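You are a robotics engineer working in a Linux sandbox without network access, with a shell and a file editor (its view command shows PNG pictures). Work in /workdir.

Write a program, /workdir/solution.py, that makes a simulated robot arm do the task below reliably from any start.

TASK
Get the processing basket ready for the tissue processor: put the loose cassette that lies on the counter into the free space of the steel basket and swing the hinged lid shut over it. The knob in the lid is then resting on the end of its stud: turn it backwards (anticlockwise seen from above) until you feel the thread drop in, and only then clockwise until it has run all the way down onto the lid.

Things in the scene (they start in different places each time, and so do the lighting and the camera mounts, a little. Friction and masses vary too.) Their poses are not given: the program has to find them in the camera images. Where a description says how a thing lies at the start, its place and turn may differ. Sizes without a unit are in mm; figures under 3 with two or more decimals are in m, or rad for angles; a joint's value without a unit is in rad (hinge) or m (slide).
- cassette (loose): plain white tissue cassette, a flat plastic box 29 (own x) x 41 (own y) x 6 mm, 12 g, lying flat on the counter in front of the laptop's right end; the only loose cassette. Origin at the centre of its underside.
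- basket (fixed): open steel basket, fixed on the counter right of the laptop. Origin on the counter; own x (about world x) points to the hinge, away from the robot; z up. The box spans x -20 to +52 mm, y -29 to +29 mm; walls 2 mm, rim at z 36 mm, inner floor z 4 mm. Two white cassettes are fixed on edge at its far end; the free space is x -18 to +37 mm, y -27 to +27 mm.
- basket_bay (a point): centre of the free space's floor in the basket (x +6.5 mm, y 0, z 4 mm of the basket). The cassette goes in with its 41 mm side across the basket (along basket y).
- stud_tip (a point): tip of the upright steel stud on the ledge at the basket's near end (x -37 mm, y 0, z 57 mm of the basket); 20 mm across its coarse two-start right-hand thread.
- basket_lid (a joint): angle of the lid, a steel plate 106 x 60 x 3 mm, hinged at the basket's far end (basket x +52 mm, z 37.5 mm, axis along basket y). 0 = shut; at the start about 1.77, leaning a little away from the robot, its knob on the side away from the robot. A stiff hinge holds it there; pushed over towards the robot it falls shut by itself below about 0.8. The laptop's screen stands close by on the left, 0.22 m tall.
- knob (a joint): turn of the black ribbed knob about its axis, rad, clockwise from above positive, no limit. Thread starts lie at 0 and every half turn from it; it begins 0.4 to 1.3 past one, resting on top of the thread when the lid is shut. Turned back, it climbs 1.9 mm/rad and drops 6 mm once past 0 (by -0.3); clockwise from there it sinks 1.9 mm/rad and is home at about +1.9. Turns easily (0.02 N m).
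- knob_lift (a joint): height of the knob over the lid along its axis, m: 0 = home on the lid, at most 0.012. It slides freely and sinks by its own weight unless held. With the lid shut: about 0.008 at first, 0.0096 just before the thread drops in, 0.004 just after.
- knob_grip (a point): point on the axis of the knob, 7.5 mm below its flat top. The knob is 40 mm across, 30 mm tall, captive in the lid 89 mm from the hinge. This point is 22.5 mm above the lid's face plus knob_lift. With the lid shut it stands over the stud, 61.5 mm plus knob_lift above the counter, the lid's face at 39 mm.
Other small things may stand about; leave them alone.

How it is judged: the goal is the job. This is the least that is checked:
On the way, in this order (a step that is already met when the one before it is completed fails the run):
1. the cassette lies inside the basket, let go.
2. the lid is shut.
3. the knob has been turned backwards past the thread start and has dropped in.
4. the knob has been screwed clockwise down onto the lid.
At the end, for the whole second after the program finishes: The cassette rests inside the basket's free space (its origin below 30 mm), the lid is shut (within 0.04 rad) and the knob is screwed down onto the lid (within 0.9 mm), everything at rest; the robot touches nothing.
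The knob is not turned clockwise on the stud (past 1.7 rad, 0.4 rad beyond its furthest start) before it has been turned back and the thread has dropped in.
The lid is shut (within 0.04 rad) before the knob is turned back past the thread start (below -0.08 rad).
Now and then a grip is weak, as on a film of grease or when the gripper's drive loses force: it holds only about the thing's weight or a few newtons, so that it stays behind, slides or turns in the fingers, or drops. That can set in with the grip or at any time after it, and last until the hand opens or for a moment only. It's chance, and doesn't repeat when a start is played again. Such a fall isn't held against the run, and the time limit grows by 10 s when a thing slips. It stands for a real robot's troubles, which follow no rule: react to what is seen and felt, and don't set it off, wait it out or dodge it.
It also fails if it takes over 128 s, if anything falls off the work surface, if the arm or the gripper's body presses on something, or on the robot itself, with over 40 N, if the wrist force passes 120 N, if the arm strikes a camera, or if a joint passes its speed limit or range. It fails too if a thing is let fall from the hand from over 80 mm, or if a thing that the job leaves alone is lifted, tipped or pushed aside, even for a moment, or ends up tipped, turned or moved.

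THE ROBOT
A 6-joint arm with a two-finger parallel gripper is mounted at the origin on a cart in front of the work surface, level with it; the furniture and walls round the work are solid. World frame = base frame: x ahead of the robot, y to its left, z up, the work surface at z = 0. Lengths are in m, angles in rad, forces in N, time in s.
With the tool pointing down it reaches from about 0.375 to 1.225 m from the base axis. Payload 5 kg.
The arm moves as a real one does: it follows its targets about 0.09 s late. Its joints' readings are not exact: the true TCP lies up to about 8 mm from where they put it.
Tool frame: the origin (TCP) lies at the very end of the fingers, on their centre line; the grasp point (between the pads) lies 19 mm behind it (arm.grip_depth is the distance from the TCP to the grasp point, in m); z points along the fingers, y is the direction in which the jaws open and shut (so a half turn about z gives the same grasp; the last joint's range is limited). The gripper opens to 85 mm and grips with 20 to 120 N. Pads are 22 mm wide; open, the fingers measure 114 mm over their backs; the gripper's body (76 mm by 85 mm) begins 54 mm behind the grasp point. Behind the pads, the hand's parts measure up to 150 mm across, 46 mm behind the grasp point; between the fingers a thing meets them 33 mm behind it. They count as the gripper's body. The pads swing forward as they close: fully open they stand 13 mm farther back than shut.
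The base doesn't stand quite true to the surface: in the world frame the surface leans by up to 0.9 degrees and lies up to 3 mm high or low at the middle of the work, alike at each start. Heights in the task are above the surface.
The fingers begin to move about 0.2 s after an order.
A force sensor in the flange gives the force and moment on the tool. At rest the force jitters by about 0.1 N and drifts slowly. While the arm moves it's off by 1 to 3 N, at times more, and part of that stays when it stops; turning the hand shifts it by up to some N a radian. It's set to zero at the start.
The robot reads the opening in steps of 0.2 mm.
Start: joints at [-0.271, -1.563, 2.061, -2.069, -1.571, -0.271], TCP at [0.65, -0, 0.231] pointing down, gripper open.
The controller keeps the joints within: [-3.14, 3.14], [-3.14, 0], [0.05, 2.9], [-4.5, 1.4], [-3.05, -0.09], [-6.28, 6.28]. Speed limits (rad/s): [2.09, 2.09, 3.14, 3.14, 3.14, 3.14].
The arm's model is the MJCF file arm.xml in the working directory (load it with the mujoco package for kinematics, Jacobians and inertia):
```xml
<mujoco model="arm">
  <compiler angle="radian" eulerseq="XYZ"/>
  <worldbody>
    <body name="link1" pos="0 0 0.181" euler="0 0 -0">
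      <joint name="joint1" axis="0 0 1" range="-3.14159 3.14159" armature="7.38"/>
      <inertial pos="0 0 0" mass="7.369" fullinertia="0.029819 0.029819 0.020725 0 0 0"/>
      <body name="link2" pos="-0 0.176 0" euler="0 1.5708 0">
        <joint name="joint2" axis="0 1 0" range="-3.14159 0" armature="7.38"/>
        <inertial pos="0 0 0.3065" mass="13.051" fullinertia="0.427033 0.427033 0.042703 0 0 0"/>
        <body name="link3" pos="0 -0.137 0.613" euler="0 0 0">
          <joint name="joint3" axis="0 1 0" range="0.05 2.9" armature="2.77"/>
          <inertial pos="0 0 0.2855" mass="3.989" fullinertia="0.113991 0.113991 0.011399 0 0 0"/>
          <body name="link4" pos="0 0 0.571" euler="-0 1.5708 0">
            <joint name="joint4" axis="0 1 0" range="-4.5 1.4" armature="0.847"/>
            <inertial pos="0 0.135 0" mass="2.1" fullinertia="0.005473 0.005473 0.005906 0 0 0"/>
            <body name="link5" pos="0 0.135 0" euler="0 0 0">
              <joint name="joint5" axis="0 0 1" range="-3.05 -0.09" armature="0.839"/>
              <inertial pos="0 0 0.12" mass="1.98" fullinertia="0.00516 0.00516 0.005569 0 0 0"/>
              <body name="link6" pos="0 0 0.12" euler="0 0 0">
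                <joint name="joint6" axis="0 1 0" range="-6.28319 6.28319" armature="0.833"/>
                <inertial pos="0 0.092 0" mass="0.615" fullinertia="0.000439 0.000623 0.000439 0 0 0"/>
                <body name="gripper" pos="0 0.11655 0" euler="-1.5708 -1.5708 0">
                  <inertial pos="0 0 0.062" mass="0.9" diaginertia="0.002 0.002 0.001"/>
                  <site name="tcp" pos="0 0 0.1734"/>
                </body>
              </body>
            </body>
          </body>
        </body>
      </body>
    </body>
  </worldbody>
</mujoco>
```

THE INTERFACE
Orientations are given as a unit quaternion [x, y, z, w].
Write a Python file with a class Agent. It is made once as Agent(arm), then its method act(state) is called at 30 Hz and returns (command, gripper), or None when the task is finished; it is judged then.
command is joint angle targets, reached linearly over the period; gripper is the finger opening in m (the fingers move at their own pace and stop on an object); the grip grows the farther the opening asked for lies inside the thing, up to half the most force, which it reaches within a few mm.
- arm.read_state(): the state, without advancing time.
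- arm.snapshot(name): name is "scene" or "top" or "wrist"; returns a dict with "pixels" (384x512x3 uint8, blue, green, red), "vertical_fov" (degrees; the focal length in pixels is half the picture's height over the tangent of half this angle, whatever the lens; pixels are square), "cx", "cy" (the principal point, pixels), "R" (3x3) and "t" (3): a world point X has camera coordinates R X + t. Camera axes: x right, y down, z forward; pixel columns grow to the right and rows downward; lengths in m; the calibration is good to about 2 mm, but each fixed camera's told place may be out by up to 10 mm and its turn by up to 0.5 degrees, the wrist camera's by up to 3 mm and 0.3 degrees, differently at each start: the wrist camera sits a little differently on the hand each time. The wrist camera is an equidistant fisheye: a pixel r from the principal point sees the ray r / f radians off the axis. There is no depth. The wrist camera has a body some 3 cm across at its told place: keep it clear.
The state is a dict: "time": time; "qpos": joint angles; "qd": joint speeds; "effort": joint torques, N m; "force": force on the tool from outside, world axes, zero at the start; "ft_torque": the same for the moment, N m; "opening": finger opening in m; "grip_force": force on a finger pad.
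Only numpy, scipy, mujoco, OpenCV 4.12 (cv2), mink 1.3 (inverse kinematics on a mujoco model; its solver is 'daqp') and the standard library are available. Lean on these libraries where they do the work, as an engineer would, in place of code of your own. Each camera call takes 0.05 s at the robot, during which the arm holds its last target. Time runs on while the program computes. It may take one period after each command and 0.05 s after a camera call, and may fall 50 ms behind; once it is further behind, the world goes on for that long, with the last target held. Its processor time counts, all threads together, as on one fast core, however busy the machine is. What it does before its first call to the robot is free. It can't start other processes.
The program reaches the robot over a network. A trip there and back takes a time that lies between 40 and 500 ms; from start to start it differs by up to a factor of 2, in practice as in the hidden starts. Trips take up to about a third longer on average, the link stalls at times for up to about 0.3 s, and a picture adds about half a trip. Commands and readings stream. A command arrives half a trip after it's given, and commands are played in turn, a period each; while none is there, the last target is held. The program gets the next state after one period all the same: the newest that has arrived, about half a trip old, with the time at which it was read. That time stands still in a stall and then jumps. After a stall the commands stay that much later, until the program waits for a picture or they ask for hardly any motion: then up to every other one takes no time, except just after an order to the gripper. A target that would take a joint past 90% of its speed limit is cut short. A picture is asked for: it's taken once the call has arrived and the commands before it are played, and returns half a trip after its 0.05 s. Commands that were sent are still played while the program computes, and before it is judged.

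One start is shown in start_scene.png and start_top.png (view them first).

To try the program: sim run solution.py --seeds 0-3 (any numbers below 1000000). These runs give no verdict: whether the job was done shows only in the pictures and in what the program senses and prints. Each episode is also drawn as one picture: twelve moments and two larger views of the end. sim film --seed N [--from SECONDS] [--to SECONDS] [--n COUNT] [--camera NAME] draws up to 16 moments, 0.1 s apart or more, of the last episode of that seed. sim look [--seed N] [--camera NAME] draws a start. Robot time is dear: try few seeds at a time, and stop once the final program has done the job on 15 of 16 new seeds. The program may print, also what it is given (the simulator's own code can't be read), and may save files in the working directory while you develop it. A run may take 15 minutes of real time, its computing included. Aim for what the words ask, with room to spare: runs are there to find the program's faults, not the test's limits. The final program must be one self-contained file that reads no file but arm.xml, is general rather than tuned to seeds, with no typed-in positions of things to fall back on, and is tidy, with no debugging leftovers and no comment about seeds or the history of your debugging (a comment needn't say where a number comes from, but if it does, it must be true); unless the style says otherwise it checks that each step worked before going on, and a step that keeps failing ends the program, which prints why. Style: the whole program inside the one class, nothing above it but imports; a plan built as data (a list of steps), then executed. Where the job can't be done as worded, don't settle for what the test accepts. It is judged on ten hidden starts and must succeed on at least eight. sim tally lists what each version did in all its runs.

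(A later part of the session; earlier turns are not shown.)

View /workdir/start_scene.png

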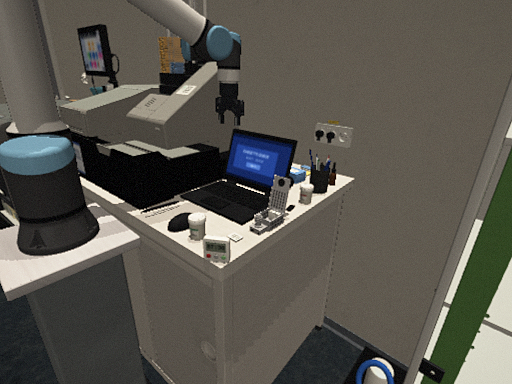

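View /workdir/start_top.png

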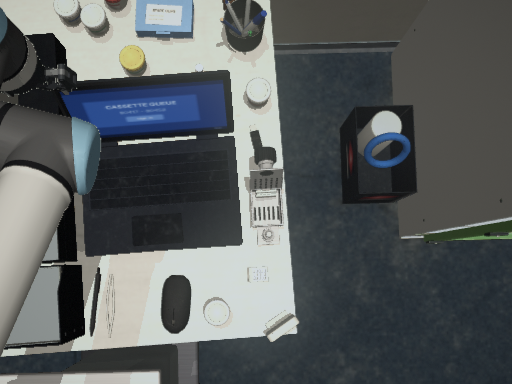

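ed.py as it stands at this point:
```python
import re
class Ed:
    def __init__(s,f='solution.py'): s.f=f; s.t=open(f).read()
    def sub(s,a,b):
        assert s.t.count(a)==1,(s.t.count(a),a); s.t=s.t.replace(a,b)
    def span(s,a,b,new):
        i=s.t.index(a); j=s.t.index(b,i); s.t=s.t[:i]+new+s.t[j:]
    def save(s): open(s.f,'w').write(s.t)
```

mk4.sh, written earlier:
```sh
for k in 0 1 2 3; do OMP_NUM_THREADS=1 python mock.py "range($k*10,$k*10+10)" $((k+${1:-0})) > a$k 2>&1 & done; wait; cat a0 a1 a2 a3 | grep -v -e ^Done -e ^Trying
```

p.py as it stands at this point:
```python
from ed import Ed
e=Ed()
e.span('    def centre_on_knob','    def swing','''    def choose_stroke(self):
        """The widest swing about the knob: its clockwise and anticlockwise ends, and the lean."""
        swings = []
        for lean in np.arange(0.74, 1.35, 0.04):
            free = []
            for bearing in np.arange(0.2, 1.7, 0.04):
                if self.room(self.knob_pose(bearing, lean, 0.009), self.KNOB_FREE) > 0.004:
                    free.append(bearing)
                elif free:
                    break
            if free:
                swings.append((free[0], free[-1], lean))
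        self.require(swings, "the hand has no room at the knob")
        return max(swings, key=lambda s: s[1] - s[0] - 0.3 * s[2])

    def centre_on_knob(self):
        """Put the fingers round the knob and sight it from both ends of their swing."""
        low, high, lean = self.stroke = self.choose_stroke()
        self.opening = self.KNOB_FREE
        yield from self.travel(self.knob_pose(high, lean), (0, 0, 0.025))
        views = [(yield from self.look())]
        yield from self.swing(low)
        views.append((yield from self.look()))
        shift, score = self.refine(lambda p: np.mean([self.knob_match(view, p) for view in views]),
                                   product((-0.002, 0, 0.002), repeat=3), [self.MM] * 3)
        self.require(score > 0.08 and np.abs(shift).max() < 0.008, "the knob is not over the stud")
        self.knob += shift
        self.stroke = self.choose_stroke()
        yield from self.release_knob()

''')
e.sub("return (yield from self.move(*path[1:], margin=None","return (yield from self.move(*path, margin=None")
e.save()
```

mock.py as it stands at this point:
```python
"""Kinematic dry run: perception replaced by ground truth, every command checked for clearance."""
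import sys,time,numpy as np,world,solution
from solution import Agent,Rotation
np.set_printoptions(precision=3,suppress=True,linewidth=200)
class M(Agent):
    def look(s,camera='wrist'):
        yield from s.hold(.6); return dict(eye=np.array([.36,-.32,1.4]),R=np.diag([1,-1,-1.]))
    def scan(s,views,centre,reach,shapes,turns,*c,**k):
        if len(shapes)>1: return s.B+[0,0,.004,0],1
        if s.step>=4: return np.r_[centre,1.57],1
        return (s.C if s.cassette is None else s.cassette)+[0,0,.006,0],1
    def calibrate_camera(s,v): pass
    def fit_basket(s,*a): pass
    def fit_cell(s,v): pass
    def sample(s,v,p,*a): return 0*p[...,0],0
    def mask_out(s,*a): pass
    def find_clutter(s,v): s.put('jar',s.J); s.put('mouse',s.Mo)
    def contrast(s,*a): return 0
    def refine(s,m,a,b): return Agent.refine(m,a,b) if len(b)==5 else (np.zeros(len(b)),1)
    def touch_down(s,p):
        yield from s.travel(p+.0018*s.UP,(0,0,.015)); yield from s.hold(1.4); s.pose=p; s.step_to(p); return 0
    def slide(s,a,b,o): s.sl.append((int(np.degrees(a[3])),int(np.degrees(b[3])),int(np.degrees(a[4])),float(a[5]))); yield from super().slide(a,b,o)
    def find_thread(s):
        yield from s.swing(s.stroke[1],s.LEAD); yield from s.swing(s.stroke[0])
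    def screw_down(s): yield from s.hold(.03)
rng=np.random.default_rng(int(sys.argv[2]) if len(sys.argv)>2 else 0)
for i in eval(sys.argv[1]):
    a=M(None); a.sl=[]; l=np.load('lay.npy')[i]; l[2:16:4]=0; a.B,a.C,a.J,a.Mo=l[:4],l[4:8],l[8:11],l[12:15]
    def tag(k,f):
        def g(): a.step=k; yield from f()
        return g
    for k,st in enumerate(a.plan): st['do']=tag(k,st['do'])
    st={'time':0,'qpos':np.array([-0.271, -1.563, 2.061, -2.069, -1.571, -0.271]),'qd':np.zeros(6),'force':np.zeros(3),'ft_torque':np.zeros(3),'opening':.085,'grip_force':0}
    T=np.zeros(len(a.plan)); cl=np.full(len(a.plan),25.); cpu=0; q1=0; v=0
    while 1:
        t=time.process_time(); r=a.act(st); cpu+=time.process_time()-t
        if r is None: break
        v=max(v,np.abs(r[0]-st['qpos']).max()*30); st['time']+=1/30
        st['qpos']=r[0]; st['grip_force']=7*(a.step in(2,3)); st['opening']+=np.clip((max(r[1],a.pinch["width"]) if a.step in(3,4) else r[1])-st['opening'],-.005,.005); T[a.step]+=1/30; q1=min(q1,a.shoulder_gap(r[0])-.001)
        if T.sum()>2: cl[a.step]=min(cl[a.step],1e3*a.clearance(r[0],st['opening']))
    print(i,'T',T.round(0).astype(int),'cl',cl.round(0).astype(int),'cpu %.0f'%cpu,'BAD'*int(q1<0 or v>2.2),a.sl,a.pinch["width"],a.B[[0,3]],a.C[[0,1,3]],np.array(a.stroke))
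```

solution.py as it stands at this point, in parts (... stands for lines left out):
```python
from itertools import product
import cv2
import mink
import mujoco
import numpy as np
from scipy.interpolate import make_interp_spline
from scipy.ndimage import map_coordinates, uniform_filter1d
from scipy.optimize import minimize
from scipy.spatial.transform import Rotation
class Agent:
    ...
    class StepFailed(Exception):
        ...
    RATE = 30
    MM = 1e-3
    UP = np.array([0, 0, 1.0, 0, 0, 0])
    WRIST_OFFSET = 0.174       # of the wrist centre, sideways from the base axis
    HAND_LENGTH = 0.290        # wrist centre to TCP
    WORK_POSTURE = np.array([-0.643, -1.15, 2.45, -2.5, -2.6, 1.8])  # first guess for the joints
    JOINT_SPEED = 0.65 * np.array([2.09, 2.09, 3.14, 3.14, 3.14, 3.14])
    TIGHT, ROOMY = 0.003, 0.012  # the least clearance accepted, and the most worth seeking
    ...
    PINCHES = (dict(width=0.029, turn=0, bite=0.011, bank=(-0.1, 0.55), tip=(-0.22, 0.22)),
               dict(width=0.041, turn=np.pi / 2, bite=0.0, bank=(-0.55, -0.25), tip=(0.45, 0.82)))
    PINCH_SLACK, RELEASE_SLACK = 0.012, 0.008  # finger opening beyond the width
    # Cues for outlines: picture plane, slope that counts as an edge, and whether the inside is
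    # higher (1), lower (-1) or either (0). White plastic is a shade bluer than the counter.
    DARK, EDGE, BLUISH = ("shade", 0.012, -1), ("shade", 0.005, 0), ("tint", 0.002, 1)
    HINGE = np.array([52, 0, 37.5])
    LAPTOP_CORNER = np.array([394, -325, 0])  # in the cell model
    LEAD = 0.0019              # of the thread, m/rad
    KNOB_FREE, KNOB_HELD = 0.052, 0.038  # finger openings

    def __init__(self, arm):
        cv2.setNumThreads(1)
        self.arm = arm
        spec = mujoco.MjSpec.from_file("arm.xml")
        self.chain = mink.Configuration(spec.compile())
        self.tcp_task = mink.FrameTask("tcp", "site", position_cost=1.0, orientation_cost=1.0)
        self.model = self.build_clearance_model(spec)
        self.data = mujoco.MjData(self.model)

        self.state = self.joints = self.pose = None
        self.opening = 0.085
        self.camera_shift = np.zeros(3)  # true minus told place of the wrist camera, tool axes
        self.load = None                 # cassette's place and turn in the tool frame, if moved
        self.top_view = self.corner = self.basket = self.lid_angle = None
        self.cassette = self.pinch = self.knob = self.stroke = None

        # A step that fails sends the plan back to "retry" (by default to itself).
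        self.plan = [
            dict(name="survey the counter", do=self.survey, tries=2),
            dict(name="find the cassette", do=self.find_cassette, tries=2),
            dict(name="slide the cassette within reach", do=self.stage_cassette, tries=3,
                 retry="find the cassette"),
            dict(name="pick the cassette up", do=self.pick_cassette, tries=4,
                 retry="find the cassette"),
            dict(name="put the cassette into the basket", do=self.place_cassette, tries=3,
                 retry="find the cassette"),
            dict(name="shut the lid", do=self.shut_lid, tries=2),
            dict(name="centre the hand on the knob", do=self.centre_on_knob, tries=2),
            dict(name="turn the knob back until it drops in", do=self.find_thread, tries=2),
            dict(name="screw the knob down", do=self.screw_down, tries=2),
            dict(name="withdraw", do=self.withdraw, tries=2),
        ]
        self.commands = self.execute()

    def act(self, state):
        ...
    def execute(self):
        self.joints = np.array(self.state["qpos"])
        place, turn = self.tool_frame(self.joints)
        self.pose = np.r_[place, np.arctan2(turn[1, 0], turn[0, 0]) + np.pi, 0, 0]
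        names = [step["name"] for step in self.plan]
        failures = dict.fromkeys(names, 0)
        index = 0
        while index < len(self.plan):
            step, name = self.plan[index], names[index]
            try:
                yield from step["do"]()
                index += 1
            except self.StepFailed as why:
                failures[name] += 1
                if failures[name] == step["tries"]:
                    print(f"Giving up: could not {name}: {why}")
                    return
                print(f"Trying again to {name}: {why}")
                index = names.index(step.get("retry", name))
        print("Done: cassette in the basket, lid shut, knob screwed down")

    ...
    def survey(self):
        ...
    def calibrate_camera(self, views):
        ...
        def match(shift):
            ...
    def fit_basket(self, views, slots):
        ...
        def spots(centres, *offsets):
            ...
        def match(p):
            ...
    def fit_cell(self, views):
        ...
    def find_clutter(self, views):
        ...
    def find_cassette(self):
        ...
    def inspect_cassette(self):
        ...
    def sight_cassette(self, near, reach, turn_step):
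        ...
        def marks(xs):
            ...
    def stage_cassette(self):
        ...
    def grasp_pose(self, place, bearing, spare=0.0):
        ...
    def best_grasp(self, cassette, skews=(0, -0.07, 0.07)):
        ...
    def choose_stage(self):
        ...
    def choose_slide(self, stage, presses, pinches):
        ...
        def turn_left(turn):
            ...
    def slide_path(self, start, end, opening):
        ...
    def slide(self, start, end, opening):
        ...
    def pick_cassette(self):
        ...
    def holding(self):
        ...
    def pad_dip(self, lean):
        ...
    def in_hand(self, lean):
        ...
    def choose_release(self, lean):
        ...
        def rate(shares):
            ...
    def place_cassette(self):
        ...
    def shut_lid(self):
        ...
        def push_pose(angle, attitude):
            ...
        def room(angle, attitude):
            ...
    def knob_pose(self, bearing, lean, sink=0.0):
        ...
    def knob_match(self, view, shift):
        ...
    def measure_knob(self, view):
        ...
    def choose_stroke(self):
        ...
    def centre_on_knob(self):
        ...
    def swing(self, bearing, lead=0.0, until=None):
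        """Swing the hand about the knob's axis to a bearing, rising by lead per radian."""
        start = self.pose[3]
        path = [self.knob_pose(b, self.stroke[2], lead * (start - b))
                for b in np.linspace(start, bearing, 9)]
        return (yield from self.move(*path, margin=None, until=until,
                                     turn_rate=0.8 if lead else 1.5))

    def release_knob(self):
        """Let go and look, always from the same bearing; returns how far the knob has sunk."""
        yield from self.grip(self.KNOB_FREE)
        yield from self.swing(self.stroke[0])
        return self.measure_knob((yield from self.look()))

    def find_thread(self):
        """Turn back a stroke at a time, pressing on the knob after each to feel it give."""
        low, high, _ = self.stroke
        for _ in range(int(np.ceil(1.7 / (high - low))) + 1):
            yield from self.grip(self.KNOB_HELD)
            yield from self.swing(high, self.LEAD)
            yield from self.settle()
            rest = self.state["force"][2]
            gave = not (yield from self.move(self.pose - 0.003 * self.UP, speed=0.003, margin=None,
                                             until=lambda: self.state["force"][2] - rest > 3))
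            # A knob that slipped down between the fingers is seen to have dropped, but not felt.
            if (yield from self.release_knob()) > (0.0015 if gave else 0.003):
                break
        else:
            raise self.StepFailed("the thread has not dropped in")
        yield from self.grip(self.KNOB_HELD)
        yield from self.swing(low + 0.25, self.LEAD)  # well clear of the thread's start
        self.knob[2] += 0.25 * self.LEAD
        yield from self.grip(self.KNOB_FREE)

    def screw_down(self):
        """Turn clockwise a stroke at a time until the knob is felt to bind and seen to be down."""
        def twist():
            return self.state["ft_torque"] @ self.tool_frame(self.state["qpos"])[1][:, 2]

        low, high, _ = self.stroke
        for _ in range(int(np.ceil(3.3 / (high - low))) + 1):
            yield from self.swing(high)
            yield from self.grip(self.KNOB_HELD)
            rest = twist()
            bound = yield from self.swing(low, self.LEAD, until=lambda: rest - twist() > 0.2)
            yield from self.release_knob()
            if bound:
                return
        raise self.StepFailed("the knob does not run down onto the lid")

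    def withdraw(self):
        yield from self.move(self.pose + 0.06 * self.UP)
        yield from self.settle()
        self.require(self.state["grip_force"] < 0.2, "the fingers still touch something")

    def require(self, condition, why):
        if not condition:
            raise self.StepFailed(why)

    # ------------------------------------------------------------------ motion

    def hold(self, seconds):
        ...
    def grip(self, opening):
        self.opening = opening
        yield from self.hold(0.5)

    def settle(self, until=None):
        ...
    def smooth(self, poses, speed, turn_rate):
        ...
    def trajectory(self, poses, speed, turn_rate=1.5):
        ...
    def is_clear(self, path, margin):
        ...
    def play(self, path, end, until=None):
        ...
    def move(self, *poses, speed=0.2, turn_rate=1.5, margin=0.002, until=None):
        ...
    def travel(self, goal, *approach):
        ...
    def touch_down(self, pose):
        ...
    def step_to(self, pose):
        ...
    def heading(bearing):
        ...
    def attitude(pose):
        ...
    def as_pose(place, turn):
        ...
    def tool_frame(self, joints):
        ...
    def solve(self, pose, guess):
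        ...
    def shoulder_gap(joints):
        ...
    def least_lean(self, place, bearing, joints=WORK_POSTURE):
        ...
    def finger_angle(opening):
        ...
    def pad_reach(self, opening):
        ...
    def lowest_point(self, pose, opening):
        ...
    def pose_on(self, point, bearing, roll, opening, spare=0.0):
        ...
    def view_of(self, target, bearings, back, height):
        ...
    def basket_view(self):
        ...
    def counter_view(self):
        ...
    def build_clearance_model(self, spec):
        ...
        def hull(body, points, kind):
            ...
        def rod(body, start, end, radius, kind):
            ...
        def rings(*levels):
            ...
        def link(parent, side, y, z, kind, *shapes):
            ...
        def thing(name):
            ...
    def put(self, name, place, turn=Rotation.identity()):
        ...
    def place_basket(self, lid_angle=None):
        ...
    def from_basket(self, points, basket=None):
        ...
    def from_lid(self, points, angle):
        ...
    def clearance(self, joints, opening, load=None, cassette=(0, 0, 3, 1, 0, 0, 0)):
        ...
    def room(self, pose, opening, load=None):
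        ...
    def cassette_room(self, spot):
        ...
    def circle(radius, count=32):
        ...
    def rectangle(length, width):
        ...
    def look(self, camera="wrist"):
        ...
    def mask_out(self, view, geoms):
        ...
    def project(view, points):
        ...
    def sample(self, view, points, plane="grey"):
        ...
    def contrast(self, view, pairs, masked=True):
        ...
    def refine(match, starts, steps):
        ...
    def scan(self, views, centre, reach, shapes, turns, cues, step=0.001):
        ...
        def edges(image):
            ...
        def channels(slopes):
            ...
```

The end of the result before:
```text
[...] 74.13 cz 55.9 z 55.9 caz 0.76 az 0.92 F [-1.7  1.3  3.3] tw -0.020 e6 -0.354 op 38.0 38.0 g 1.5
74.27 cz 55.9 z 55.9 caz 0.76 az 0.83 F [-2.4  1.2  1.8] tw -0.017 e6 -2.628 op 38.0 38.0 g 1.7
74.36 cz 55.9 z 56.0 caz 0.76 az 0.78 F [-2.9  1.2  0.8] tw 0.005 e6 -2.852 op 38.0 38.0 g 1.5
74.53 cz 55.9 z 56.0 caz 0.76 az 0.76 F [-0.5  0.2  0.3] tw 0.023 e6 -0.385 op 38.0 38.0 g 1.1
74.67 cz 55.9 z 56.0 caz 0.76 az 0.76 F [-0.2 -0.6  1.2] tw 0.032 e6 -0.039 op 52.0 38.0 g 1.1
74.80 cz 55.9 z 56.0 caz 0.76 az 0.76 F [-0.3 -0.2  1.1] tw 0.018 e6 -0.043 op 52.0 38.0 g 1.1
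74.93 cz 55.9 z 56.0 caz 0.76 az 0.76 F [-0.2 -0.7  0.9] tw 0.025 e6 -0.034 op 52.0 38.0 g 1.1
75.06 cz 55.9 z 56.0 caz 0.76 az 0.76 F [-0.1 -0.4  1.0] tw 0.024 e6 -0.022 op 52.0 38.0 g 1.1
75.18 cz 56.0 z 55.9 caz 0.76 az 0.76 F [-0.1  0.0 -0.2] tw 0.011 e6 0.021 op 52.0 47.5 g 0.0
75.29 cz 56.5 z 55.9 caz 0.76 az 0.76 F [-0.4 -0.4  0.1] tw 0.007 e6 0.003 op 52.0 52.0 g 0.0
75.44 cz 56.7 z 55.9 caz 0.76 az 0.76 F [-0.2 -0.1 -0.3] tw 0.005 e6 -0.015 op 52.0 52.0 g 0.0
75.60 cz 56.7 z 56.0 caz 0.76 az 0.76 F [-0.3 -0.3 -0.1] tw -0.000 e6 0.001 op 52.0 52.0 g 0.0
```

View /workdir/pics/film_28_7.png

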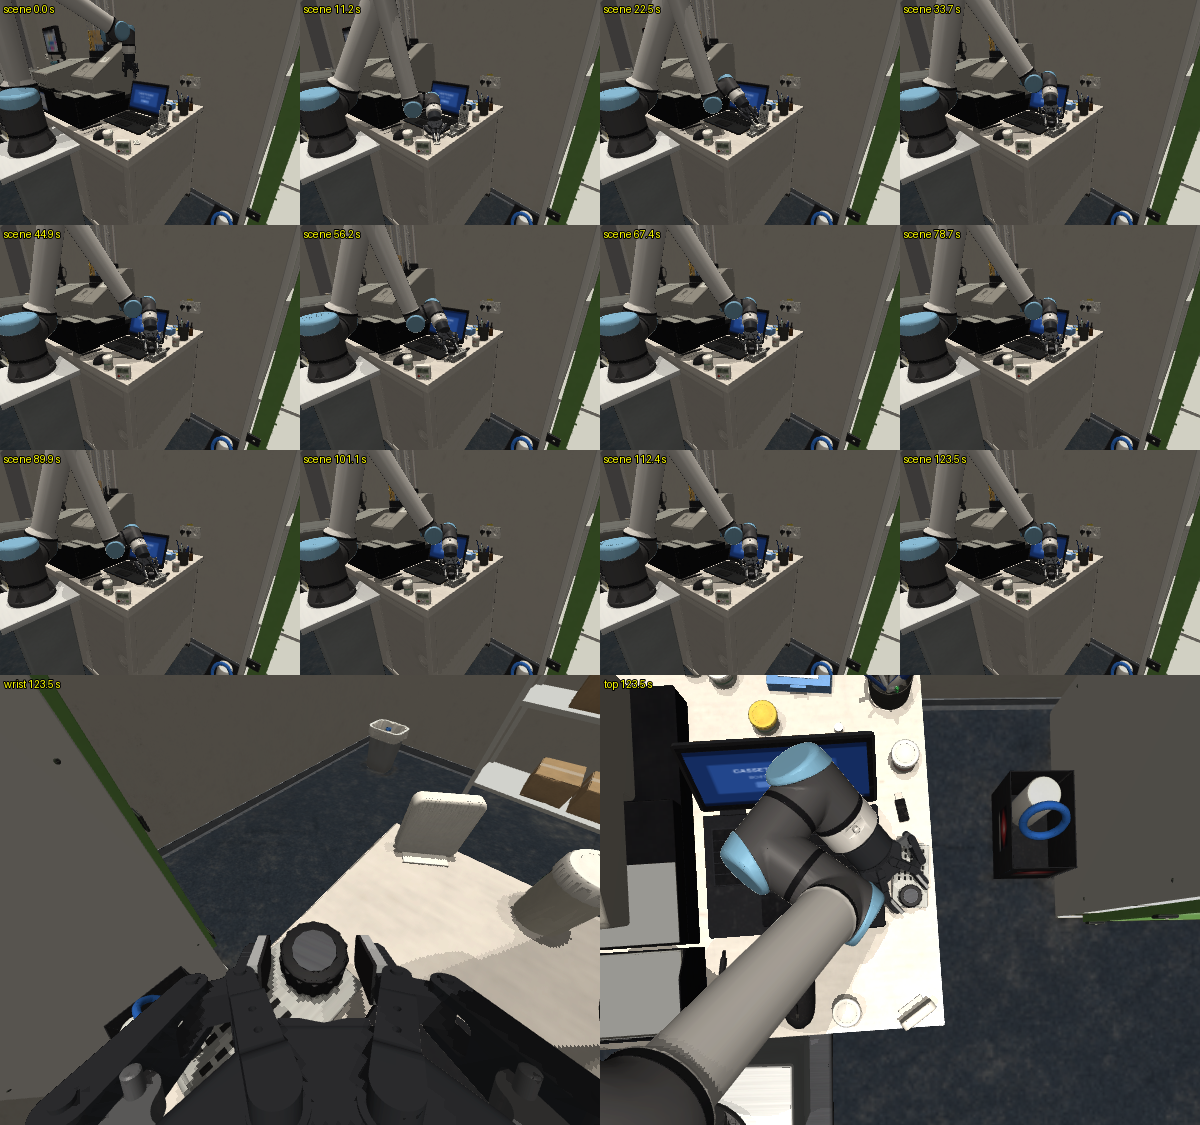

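```bash
cd /workdir && cat lay.py; ls tops | head -3; ls tops | wc -l; python -c "
import numpy as np
np.set_printoptions(precision=0,suppress=True,linewidth=200)
L=np.load('lay.npy'); s=(L[:,4]*.6+L[:,5]*.8)*1e3; bad=[8,26,50,51,54,61,93,98,99,113,114]
print([(int(i),int(s[i])) for i in np.argsort(s) if i not in bad][:30])"
```

```text
from util import *; from sheet import *; from solution import *
np.set_printoptions(precision=4,suppress=True,linewidth=200)
ref=pickle.load(open(sorted(glob.glob('data/p0*'))[0],'rb'))['top']; a=Agent(None)
sift=cv2.SIFT_create(contrastThreshold=0.01); feat=lambda im:cv2.createCLAHE(3).apply(cv2.cvtColor(im,6))
g0=feat(ref['pixels']); mask=np.zeros_like(g0); mask[120:240,110:245]=255;mask[230:330,60:130]=255; mask[0:120,110:245]=255
k0,d0=sift.detectAndCompute(g0,mask); out=[];o=[]
slots=[a.rectangle(25,3)+(6,y) for y in np.linspace(-22.5,22.5,6)]
for s in range(120):
    im=cv2.imread(f'tops/t{s}.png'); k,d=sift.detectAndCompute(feat(im),None)
    m=[x for x,b in cv2.BFMatcher().knnMatch(d0,d,2) if x.distance<.8*b.distance]
    H,i=cv2.estimateAffinePartial2D(np.float32([k[x.trainIdx].pt for x in m]),np.float32([k0[x.queryIdx].pt for x in m]),ransacReprojThreshold=1.5)
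    v=full(dict(pixels=cv2.warpAffine(im,H,(512,384),flags=cv2.INTER_CUBIC),free=np.ones((384,512),bool),fisheye=False,focal=192/np.tan(np.radians(ref['vertical_fov'])/2),centre=(ref['cx'],ref['cy']),R=ref['R'],eye=-ref['R'].T@ref['t']+[.01,-.014,0],n=s,tag=0))
    P=[]
    for A,B,n in (((392.3,-328.2,21),(382,-110,21),(1,.047)),((392.3,-328.2,21),(590,-319,21),(-.047,1))):
        P+=[[np.array(A)*(1-u)+np.array(B)*u+np.r_[n,0]*e for e in(1.5,-1.5)] for u in np.linspace(.03,.97,40)]
    P=np.array(P)/1e3; c=np.array([.39,-.33,0])
    def mv(p):
        R=Rotation.from_euler('z',p[2]).as_matrix(); return {**v,'eye':R@(v['eye']-c)+c+[p[0],p[1],0],'R':v['R']@R.T}
    p,_=a.refine(lambda p:a.contrast(mv(p),P),product(np.arange(-.012,.013,.003),np.arange(-.012,.013,.003),[0]),[.001,.001,.01]); v=mv(p)
    B,_=a.scan([v],np.array([.46,-.375,.007]),.07,slots,np.linspace(-.12,.12,9),[a.DARK])
    J,js=a.scan([v],np.array([.3,-.3,.06]),.11,[a.circle(23.5)],[0],[a.EDGE])
    Mo,_=a.scan([v],np.array([.29,-.2,.018]),.12,[a.circle(1)*(57,31)],np.linspace(-.6,.6,7),[a.DARK],step=.003)
    for q,r in ((B[:3]-[.03,0,0],15),(J[:3],14)): cv2.circle(v['free'],tuple(np.int32(a.project(v,q))),r,0,-1)
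    v['free']*=cv2.erode(np.float32(v['grey']>80),np.ones((5,5)))
    C,cs=a.scan([v],np.array([.322,-.338,.008]),.06,[a.rectangle(39,29)],np.arange(0,3.14,.1),[a.EDGE,a.BLUISH])
    out.append(np.r_[B,C,J,Mo,js,cs])
    O=[(s,a.project(v,a.from_basket(np.c_[sh,0*sh[:,0]],q))) for sh,q in((a.rectangle(41,29),C),(a.circle(24,8),J))]
    r=draw({**v,'free':v['free']>-1},O)[170:330,150:300].copy(); cv2.putText(r,str(s),(2,14),0,.5,(0,255,255)); o.append(r)
np.save('lay.npy',out); tile(o,14); print(np.array(out)[[4,5,7,8,9,10,11]][:,[0,1,3,4,5,7,8,9]])
t0.png
t1.png
t10.png
120
[(53, -122), (71, -120), (52, -117), (83, -114), (56, -114), (64, -114), (57, -110), (46, -108), (13, -106), (31, -105), (1, -105), (116, -102), (30, -102), (89, -101), (62, -100), (60, -100), (18, -98), (35, -97), (67, -97), (27, -96), (76, -96), (48, -96), (104, -95), (85, -95), (20, -93), (24, -93), (79, -92), (107, -91), (29, -91), (39, -91)]
```

```bash
cd /workdir && cp lay.npy lay0.npy && sed -e 's/for s in range(120)/for s in [8,26,50,51,54,61,93,98,99,113,114,53,71,52]/' -e "s/np.save('lay.npy',out); tile(o,14).*/tile([cv2.resize(x,None,fx=2,fy=2,interpolation=2) for x in o],7); print(a.project(v,np.array([[.3,-.3,.008],[.4,-.3,.008],[.3,-.4,.008]]))*2-[300,340])/" lay.py > lay2.py && python lay2.py
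```

View /workdir/m.png

```text
[[149.8042 202.1567]
 [147.4822  98.6936]
 [253.2554 199.6916]]
```

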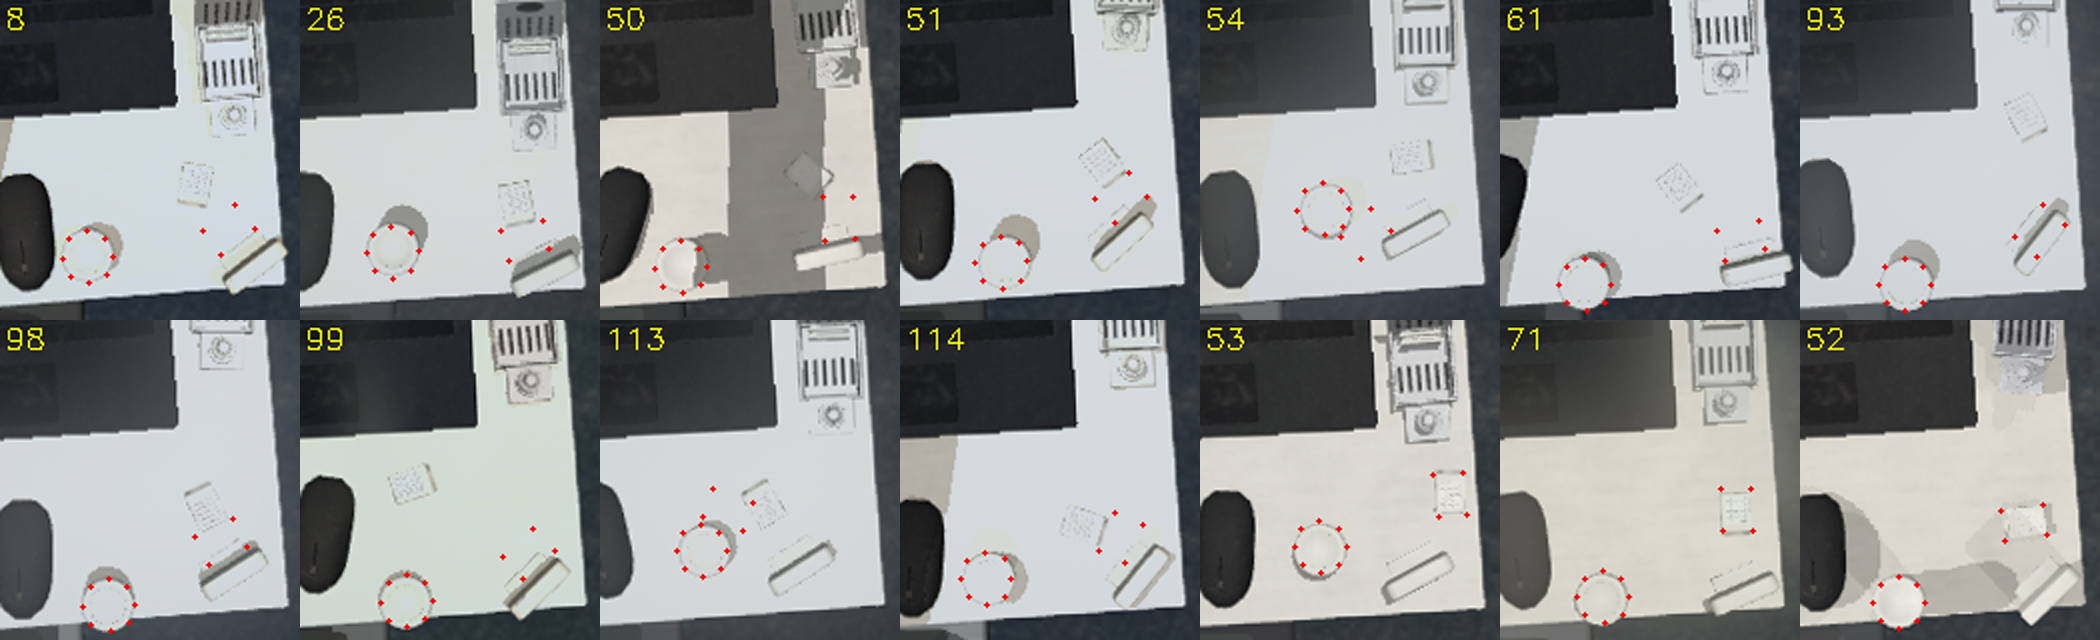

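```bash
cd /workdir && python - <<'E'
import numpy as np
L=np.load('lay0.npy'); A=np.linalg.inv(np.array([[147.48-149.8,253.26-149.8],[98.69-202.16,199.69-202.16]]))
for i,(u,v,y) in {8:(196,185,2.98),26:(217,202,.12),50:(209,174,.75),51:(203,162,.7),54:(213,155,1.65),61:(180,187,.7),93:(226,117,.5),98:(206,188,.4),99:(113,163,1.85),113:(165,184,.55),114:(185,205,1.3)}.items():
    d=A@[u-149.8,v-202.16]; L[i,4:8]=[.3+.1*d[0],-.3-.1*d[1],0,y]
L[86,8:10]=[0,-1]; np.save('lay.npy',L)
E
cat > p.py <<'E'
from ed import Ed
e=Ed()
e.sub("KNOB_FREE, KNOB_HELD = 0.052, 0.038","KNOB_FREE, KNOB_HELD = 0.05, 0.0365")
e.span('    def release_knob','    def withdraw','''    def release_knob(self):
        """Let go and look; returns how far the knob has sunk since it was last seen."""
        yield from self.grip(self.KNOB_FREE)
        return self.measure_knob((yield from self.look()))

    def turn_back(self, angle):
        yield from self.swing(self.stroke[0])
        yield from self.grip(self.KNOB_HELD)
        yield from self.swing(self.stroke[0] + angle, self.LEAD)

    def knob_gives(self):
        """Press lightly on the held knob: it gives way once it is past the thread's start."""
        yield from self.settle()
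        rest = self.state["force"][2]
        return not (yield from self.move(self.pose - 0.002 * self.UP, speed=0.003, margin=None,
                                         until=lambda: self.state["force"][2] - rest > 3))

    def find_thread(self):
        """Turn back a stroke at a time, pressing on the knob after each to feel it give."""
        stroke = self.stroke[1] - self.stroke[0]
        for _ in range(int(np.ceil(1.7 / stroke))):
            yield from self.turn_back(stroke)
            gave = yield from self.knob_gives()
            # A knob that slipped down between the fingers is seen to have dropped, but not felt.
            if (yield from self.release_knob()) > (0.002 if gave else 0.003):
                self.drop_level = self.knob[2]
                yield from self.turn_back(0.2)  # well clear of the thread's start
                yield from self.release_knob()
                return
        raise self.StepFailed("the thread has not dropped in")

    def screw_down(self):
        """Turn clockwise a stroke at a time until the knob binds and sinks no further."""
        def twist():
            return self.state["ft_torque"] @ self.tool_frame(self.state["qpos"])[1][:, 2]

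        low, high, _ = self.stroke
        for _ in range(int(np.ceil(3.3 / (high - low)))):
            yield from self.swing(high)
            yield from self.grip(self.KNOB_HELD)
            rest = twist()
            bound = yield from self.swing(low, self.LEAD, until=lambda: rest - twist() > 0.15)
            if (yield from self.release_knob()) < 0.0002 and bound:
                self.require(self.drop_level - self.knob[2] > 0.003, "the knob binds above the lid")
                return
        raise self.StepFailed("the knob does not run down onto the lid")

''')
e.sub('''        self.stroke = self.choose_stroke()
        yield from self.release_knob()
''','''        self.stroke = self.choose_stroke([lean, lean + 0.04])
''')
e.sub("def choose_stroke(self):","def choose_stroke(self, leans):")
e.sub("for lean in np.arange(0.74, 1.35, 0.04):","for lean in leans:")
e.sub("self.stroke = self.choose_stroke()","self.stroke = self.choose_stroke(np.arange(0.78, 1.3, 0.04))")
e.sub("self.knob = self.stroke = None","self.knob = self.stroke = self.drop_level = None")
e.sub("yield from self.hold(0.5)","yield from self.hold(0.35)")
e.save()
e=Ed('wrap.txt'); e.sub("'knob_gives')","'knob_gives','swing')"); e.sub("r=yield from f(s,*a,**k); s.say(","r=yield from f(s,*a,**k); (r or n!='swing') and s.say("); e.save()
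e=Ed('mock.py')
e.span("    def find_thread","rng=",'''    def measure_knob(s,v):
        if s.step<7: return 0
        z=s.B[2]+.069+((.0036 if s.drop else .0096)-.0019*s.th); d=s.knob[2]-z; s.knob[2]=z; return d
    def settle(s,until=None): yield from s.hold(.45); return False
    def swing(s,b,lead=0,until=None):
        b0=s.pose[3]; yield from super().swing(b,lead,until)
        if lead: s.th=min(1.9,s.th+b0-b); s.drop|=s.th<-.15
        return s.th==1.9
''')
e.sub("a.sl=[];","a.sl=[]; a.th=rng.uniform(.4,1.3); a.drop=False;")
e.span("    print(i,'T'","np.array(a.stroke))","    print(i,'tot %.0f'%(T.sum()+cpu*.8),'T',T.round(0).astype(int),'cl',cl.round(0).astype(int),'cpu %.0f'%cpu,'BAD'*int(q1<0 or v>2.2),a.sl,a.pinch and a.pinch['width'],a.B[[0,3]],a.C[[0,1,3]],a.J[:2],")
e.save()
E
python p.py; nproc; time bash mk4.sh > all.txt; grep Giving all.txt | sort | uniq -c; grep -A1 -e Giving -e Error all.txt | grep -v '^--' | paste - - | sed -e 's/Giving up: could not//' -e 's/tot.*cpu//' | sort | cut -c1-250
```

```text
4
      7 Giving up: could not put the cassette into the basket: the hand has no room over the basket
     22 Giving up: could not shut the lid: there is no clear way for the arm
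     10 Giving up: could not slide the cassette within reach: no fingertip reaches the cassette past the printer and the basket
      1 Giving up: could not slide the cassette within reach: the hand has no room over the basket
     10 Giving up: could not slide the cassette within reach: there is no room on the counter to pinch the cassette
 put the cassette into the basket: the hand has no room over the basket	111  6  [(42, 18, 66, 0.0), (42, 18, 43, 0.0)] 0.029 [0.445 0.03 ] [ 0.293 -0.331  1.5  ] [ 0.228 -0.24 ] None
 put the cassette into the basket: the hand has no room over the basket	112  5  [(38, 42, 67, 0.0)] 0.029 [ 0.443 -0.09 ] [ 0.291 -0.321  0.4  ] [ 0.245 -0.261] None
 put the cassette into the basket: the hand has no room over the basket	48  8  [(35, 52, 68, 0.0), (8, 45, 52, 0.0)] 0.041 [0.395 0.03 ] [ 0.277 -0.328  1.1  ] [ 0.237 -0.264] None
 put the cassette into the basket: the hand has no room over the basket	61  7  [(42, 32, 63, 0.0)] 0.029 [0.46 0.06] [ 0.314 -0.33   0.7  ] [ 0.229 -0.24 ] None
 put the cassette into the basket: the hand has no room over the basket	74  6  [(49, 11, 52, 0.0), (49, 11, 38, 0.0)] 0.029 [0.447 0.03 ] [ 0.35  -0.325  1.9  ] [ 0.234 -0.258] None
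 put the cassette into the basket: the hand has no room over the basket	78  6  [(49, 11, 57, 0.0)] 0.029 [0.449 0.06 ] [ 0.349 -0.343  1.6  ] [ 0.265 -0.263] None
 put the cassette into the basket: the hand has no room over the basket	99  7  [(45, 18, 40, 0.0), (42, 18, 43, 0.0), (38, 18, 44, 0.0)] 0.029 [0.469 0.09 ] [ 0.339 -0.265  1.85 ] [ 0.231 -0.259] None
 shut the lid: there is no clear way for the arm	0  4  [(32, 14, 56, 0.0)] 0.029 [ 0.479 -0.12 ] [ 0.317 -0.298  0.8  ] [ 0.237 -0.267] None
 shut the lid: there is no clear way for the arm	101  4  [(45, 11, 43, 0.0)] 0.029 [ 0.501 -0.03 ] [ 0.344 -0.282  1.3  ] [ 0.238 -0.255] None
 shut the lid: there is no clear way for the arm	104  3  [(38, 49, 67, 0.0)] 0.029 [ 0.494 -0.09 ] [ 0.285 -0.333  0.1  ] [ 0.242 -0.252] None
 shut the lid: there is no clear way for the arm	106  5  [(28, 38, 66, 0.0), (21, 38, 62, 0.0), (21, 38, 62, 0.0), (21, 38, 62, 0.0)] 0.029 [0.503 0.03 ] [ 0.305 -0.322  2.4  ] [ 0.244 -0.264] None
 shut the lid: there is no clear way for the arm	110  4  [(56, 11, 63, 0.0), (32, 11, 41, 0.0)] 0.029 [ 0.501 -0.03 ] [ 0.371 -0.384  1.5  ] [ 0.236 -0.241] None
 shut the lid: there is no clear way for the arm	117  3  [(35, 28, 62, 0.0)] 0.029 [ 0.497 -0.03 ] [ 0.336 -0.334  0.7  ] [ 0.23  -0.239] None
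 shut the lid: there is no clear way for the arm	118  3  [] 0.029 [ 0.501 -0.03 ] [ 0.313 -0.309  0.7  ] [ 0.279 -0.22 ] None
 shut the lid: there is no clear way for the arm	119  4  [(35, 11, 67, 0.0)] 0.029 [ 0.503 -0.06 ] [ 0.294 -0.317  0.8  ] [ 0.254 -0.223] None
 shut the lid: there is no clear way for the arm	15  4  [(38, 18, 56, 0.0), (42, 18, 45, 0.0)] 0.029 [ 0.483 -0.09 ] [ 0.31  -0.301  1.3  ] [ 0.247 -0.258] None
 shut the lid: there is no clear way for the arm	17  4  [(49, 18, 69, 0.0), (42, 18, 43, 0.0)] 0.029 [0.494 0.   ] [ 0.34  -0.368  1.6  ] [ 0.236 -0.262] None
 shut the lid: there is no clear way for the arm	18  3  [(42, 28, 66, 0.0)] 0.029 [ 0.462 -0.09 ] [ 0.31  -0.355  0.6  ] [ 0.246 -0.295] None
 shut the lid: there is no clear way for the arm	21  4  [(25, 49, 58, 0.0)] 0.029 [ 0.49 -0.09] [ 0.335 -0.3    0.   ] [ 0.259 -0.263] None
 shut the lid: there is no clear way for the arm	28  4  [(28, 49, 64, 0.0), (11, 45, 55, 0.0)] 0.029 [ 0.494 -0.12 ] [ 0.308 -0.307  2.7  ] [ 0.232 -0.26 ] None
 shut the lid: there is no clear way for the arm	4  3  [(35, 14, 67, 0.0)] 0.029 [ 0.502 -0.09 ] [ 0.321 -0.337  0.6  ] [ 0.269 -0.243] None
 shut the lid: there is no clear way for the arm	40  3  [(45, 38, 63, 0.0)] 0.029 [ 0.486 -0.12 ] [ 0.346 -0.356  0.5  ] [ 0.232 -0.263] None
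 shut the lid: there is no clear way for the arm	46  4  [(52, 18, 68, 0.0), (42, 18, 43, 0.0)] 0.029 [ 0.498 -0.03 ] [ 0.34 -0.39  1.6 ] [ 0.237 -0.258] None
 shut the lid: there is no clear way for the arm	51  3  [(45, 38, 64, 0.0)] 0.029 [ 0.501 -0.03 ] [ 0.338 -0.352  0.7  ] [ 0.249 -0.255] None
 shut the lid: there is no clear way for the arm	72  4  [(45, 11, 59, 0.0), (49, 11, 38, 0.0)] 0.029 [ 0.494 -0.06 ] [ 0.342 -0.341  2.2  ] [ 0.233 -0.241] None
 shut the lid: there is no clear way for the arm	82  4  [(42, 52, 63, 0.0), (8, 52, 52, 0.0)] 0.029 [0.505 0.09 ] [ 0.359 -0.373  2.7  ] [ 0.24  -0.245] None
 shut the lid: there is no clear way for the arm	89  3  [(45, 25, 66, 0.0)] 0.029 [ 0.476 -0.12 ] [ 0.33  -0.374  0.9  ] [ 0.235 -0.247] None
 shut the lid: there is no clear way for the arm	93  4  [(49, 42, 59, 0.0)] 0.029 [ 0.505 -0.03 ] [ 0.381 -0.375  0.5  ] [ 0.229 -0.258] None
 shut the lid: there is no clear way for the arm	98  3  [(42, 45, 67, 0.0)] 0.029 [ 0.502 -0.03 ] [ 0.312 -0.355  0.4  ] [ 0.228 -0.26 ] None
 slide the cassette within reach: no fingertip reaches the cassette past the printer and the basket	1  5  [] 0.029 [0.47 0.09] [ 0.354 -0.397  0.   ] [ 0.234 -0.243] None
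 slide the cassette within reach: no fingertip reaches the cassette past the printer and the basket	13  4  [] 0.029 [ 0.498 -0.03 ] [ 0.338 -0.386  2.2  ] [ 0.276 -0.24 ] None
 slide the cassette within reach: no fingertip reaches the cassette past the printer and the basket	26  6  [] 0.041 [0.407 0.03 ] [ 0.299 -0.365  0.12 ] [ 0.259 -0.247] None
 slide the cassette within reach: no fingertip reaches the cassette past the printer and the basket	52  4  [] 0.029 [ 0.477 -0.12 ] [ 0.299 -0.371  1.7  ] [ 0.23  -0.252] None
 slide the cassette within reach: no fingertip reaches the cassette past the printer and the basket	55  5  [] 0.029 [ 0.493 -0.09 ] [ 0.382 -0.392  0.2  ] [ 0.241 -0.256] None
 slide the cassette within reach: no fingertip reaches the cassette past the printer and the basket	56  4  [] 0.029 [0.486 0.03 ] [ 0.32  -0.383  0.1  ] [ 0.263 -0.242] None
 slide the cassette within reach: no fingertip reaches the cassette past the printer and the basket	57  5  [] 0.029 [0.483 0.   ] [ 0.274 -0.344  1.4  ] [ 0.239 -0.253] None
 slide the cassette within reach: no fingertip reaches the cassette past the printer and the basket	64  4  [] 0.029 [ 0.502 -0.06 ] [ 0.326 -0.387  2.4  ] [ 0.254 -0.282] None
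 slide the cassette within reach: no fingertip reaches the cassette past the printer and the basket	71  4  [] 0.029 [0.452 0.03 ] [ 0.312 -0.385  0.   ] [ 0.236 -0.258] None
 slide the cassette within reach: no fingertip reaches the cassette past the printer and the basket	83  2  [] 0.029 [ 0.457 -0.03 ] [ 0.309 -0.375  2.6  ] [ 0.283 -0.275] None
 slide the cassette within reach: the hand has no room over the basket	87  2  [] 0.041 [0.39 0.03] [ 0.339 -0.287  2.6  ] [ 0.246 -0.276] None
 slide the cassette within reach: there is no room on the counter to pinch the cassette	10  2  [] 0.029 [ 0.502 -0.09 ] [ 0.316 -0.317  2.2  ] [ 0.371 -0.383] None
 slide the cassette within reach: there is no room on the counter to pinch the cassette	105  2  [] 0.029 [ 0.479 -0.03 ] [ 0.368 -0.378  1.1  ] [ 0.298 -0.297] None
 slide the cassette within reach: there is no room on the counter to pinch the cassette	108  2  [] 0.029 [ 0.495 -0.03 ] [ 0.338 -0.294  2.6  ] [ 0.267 -0.291] None
 slide the cassette within reach: there is no room on the counter to pinch the cassette	25  2  [] 0.029 [ 0.446 -0.03 ] [ 0.354 -0.371  0.1  ] [ 0.278 -0.281] None
 slide the cassette within reach: there is no room on the counter to pinch the cassette	31  2  [] 0.029 [ 0.497 -0.03 ] [ 0.293 -0.352  3.   ] [ 0.286 -0.267] None
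 slide the cassette within reach: there is no room on the counter to pinch the cassette	53  2  [] 0.041 [0.435 0.06 ] [ 0.327 -0.398  0.1  ] [ 0.282 -0.274] None
 slide the cassette within reach: there is no room on the counter to pinch the cassette	54  3  [] 0.041 [0.45 0.03] [ 0.344 -0.362  1.65 ] [ 0.297 -0.277] None
 slide the cassette within reach: there is no room on the counter to pinch the cassette	79  1  [] 0.029 [ 0.5  -0.06] [ 0.331 -0.364  0.4  ] [ 0.266 -0.226] None
 slide the cassette within reach: there is no room on the counter to pinch the cassette	86  2  [] 0.029 [0.478 0.   ] [ 0.308 -0.334  2.1  ] [ 0. -1.] None
 slide the cassette within reach: there is no room on the counter to pinch the cassette	94  2  [] 0.029 [ 0.451 -0.12 ] [ 0.334 -0.316  0.2  ] [ 0.293 -0.258] None

real	2m18.260s
user	8m41.911s
sys	0m0.791s
```

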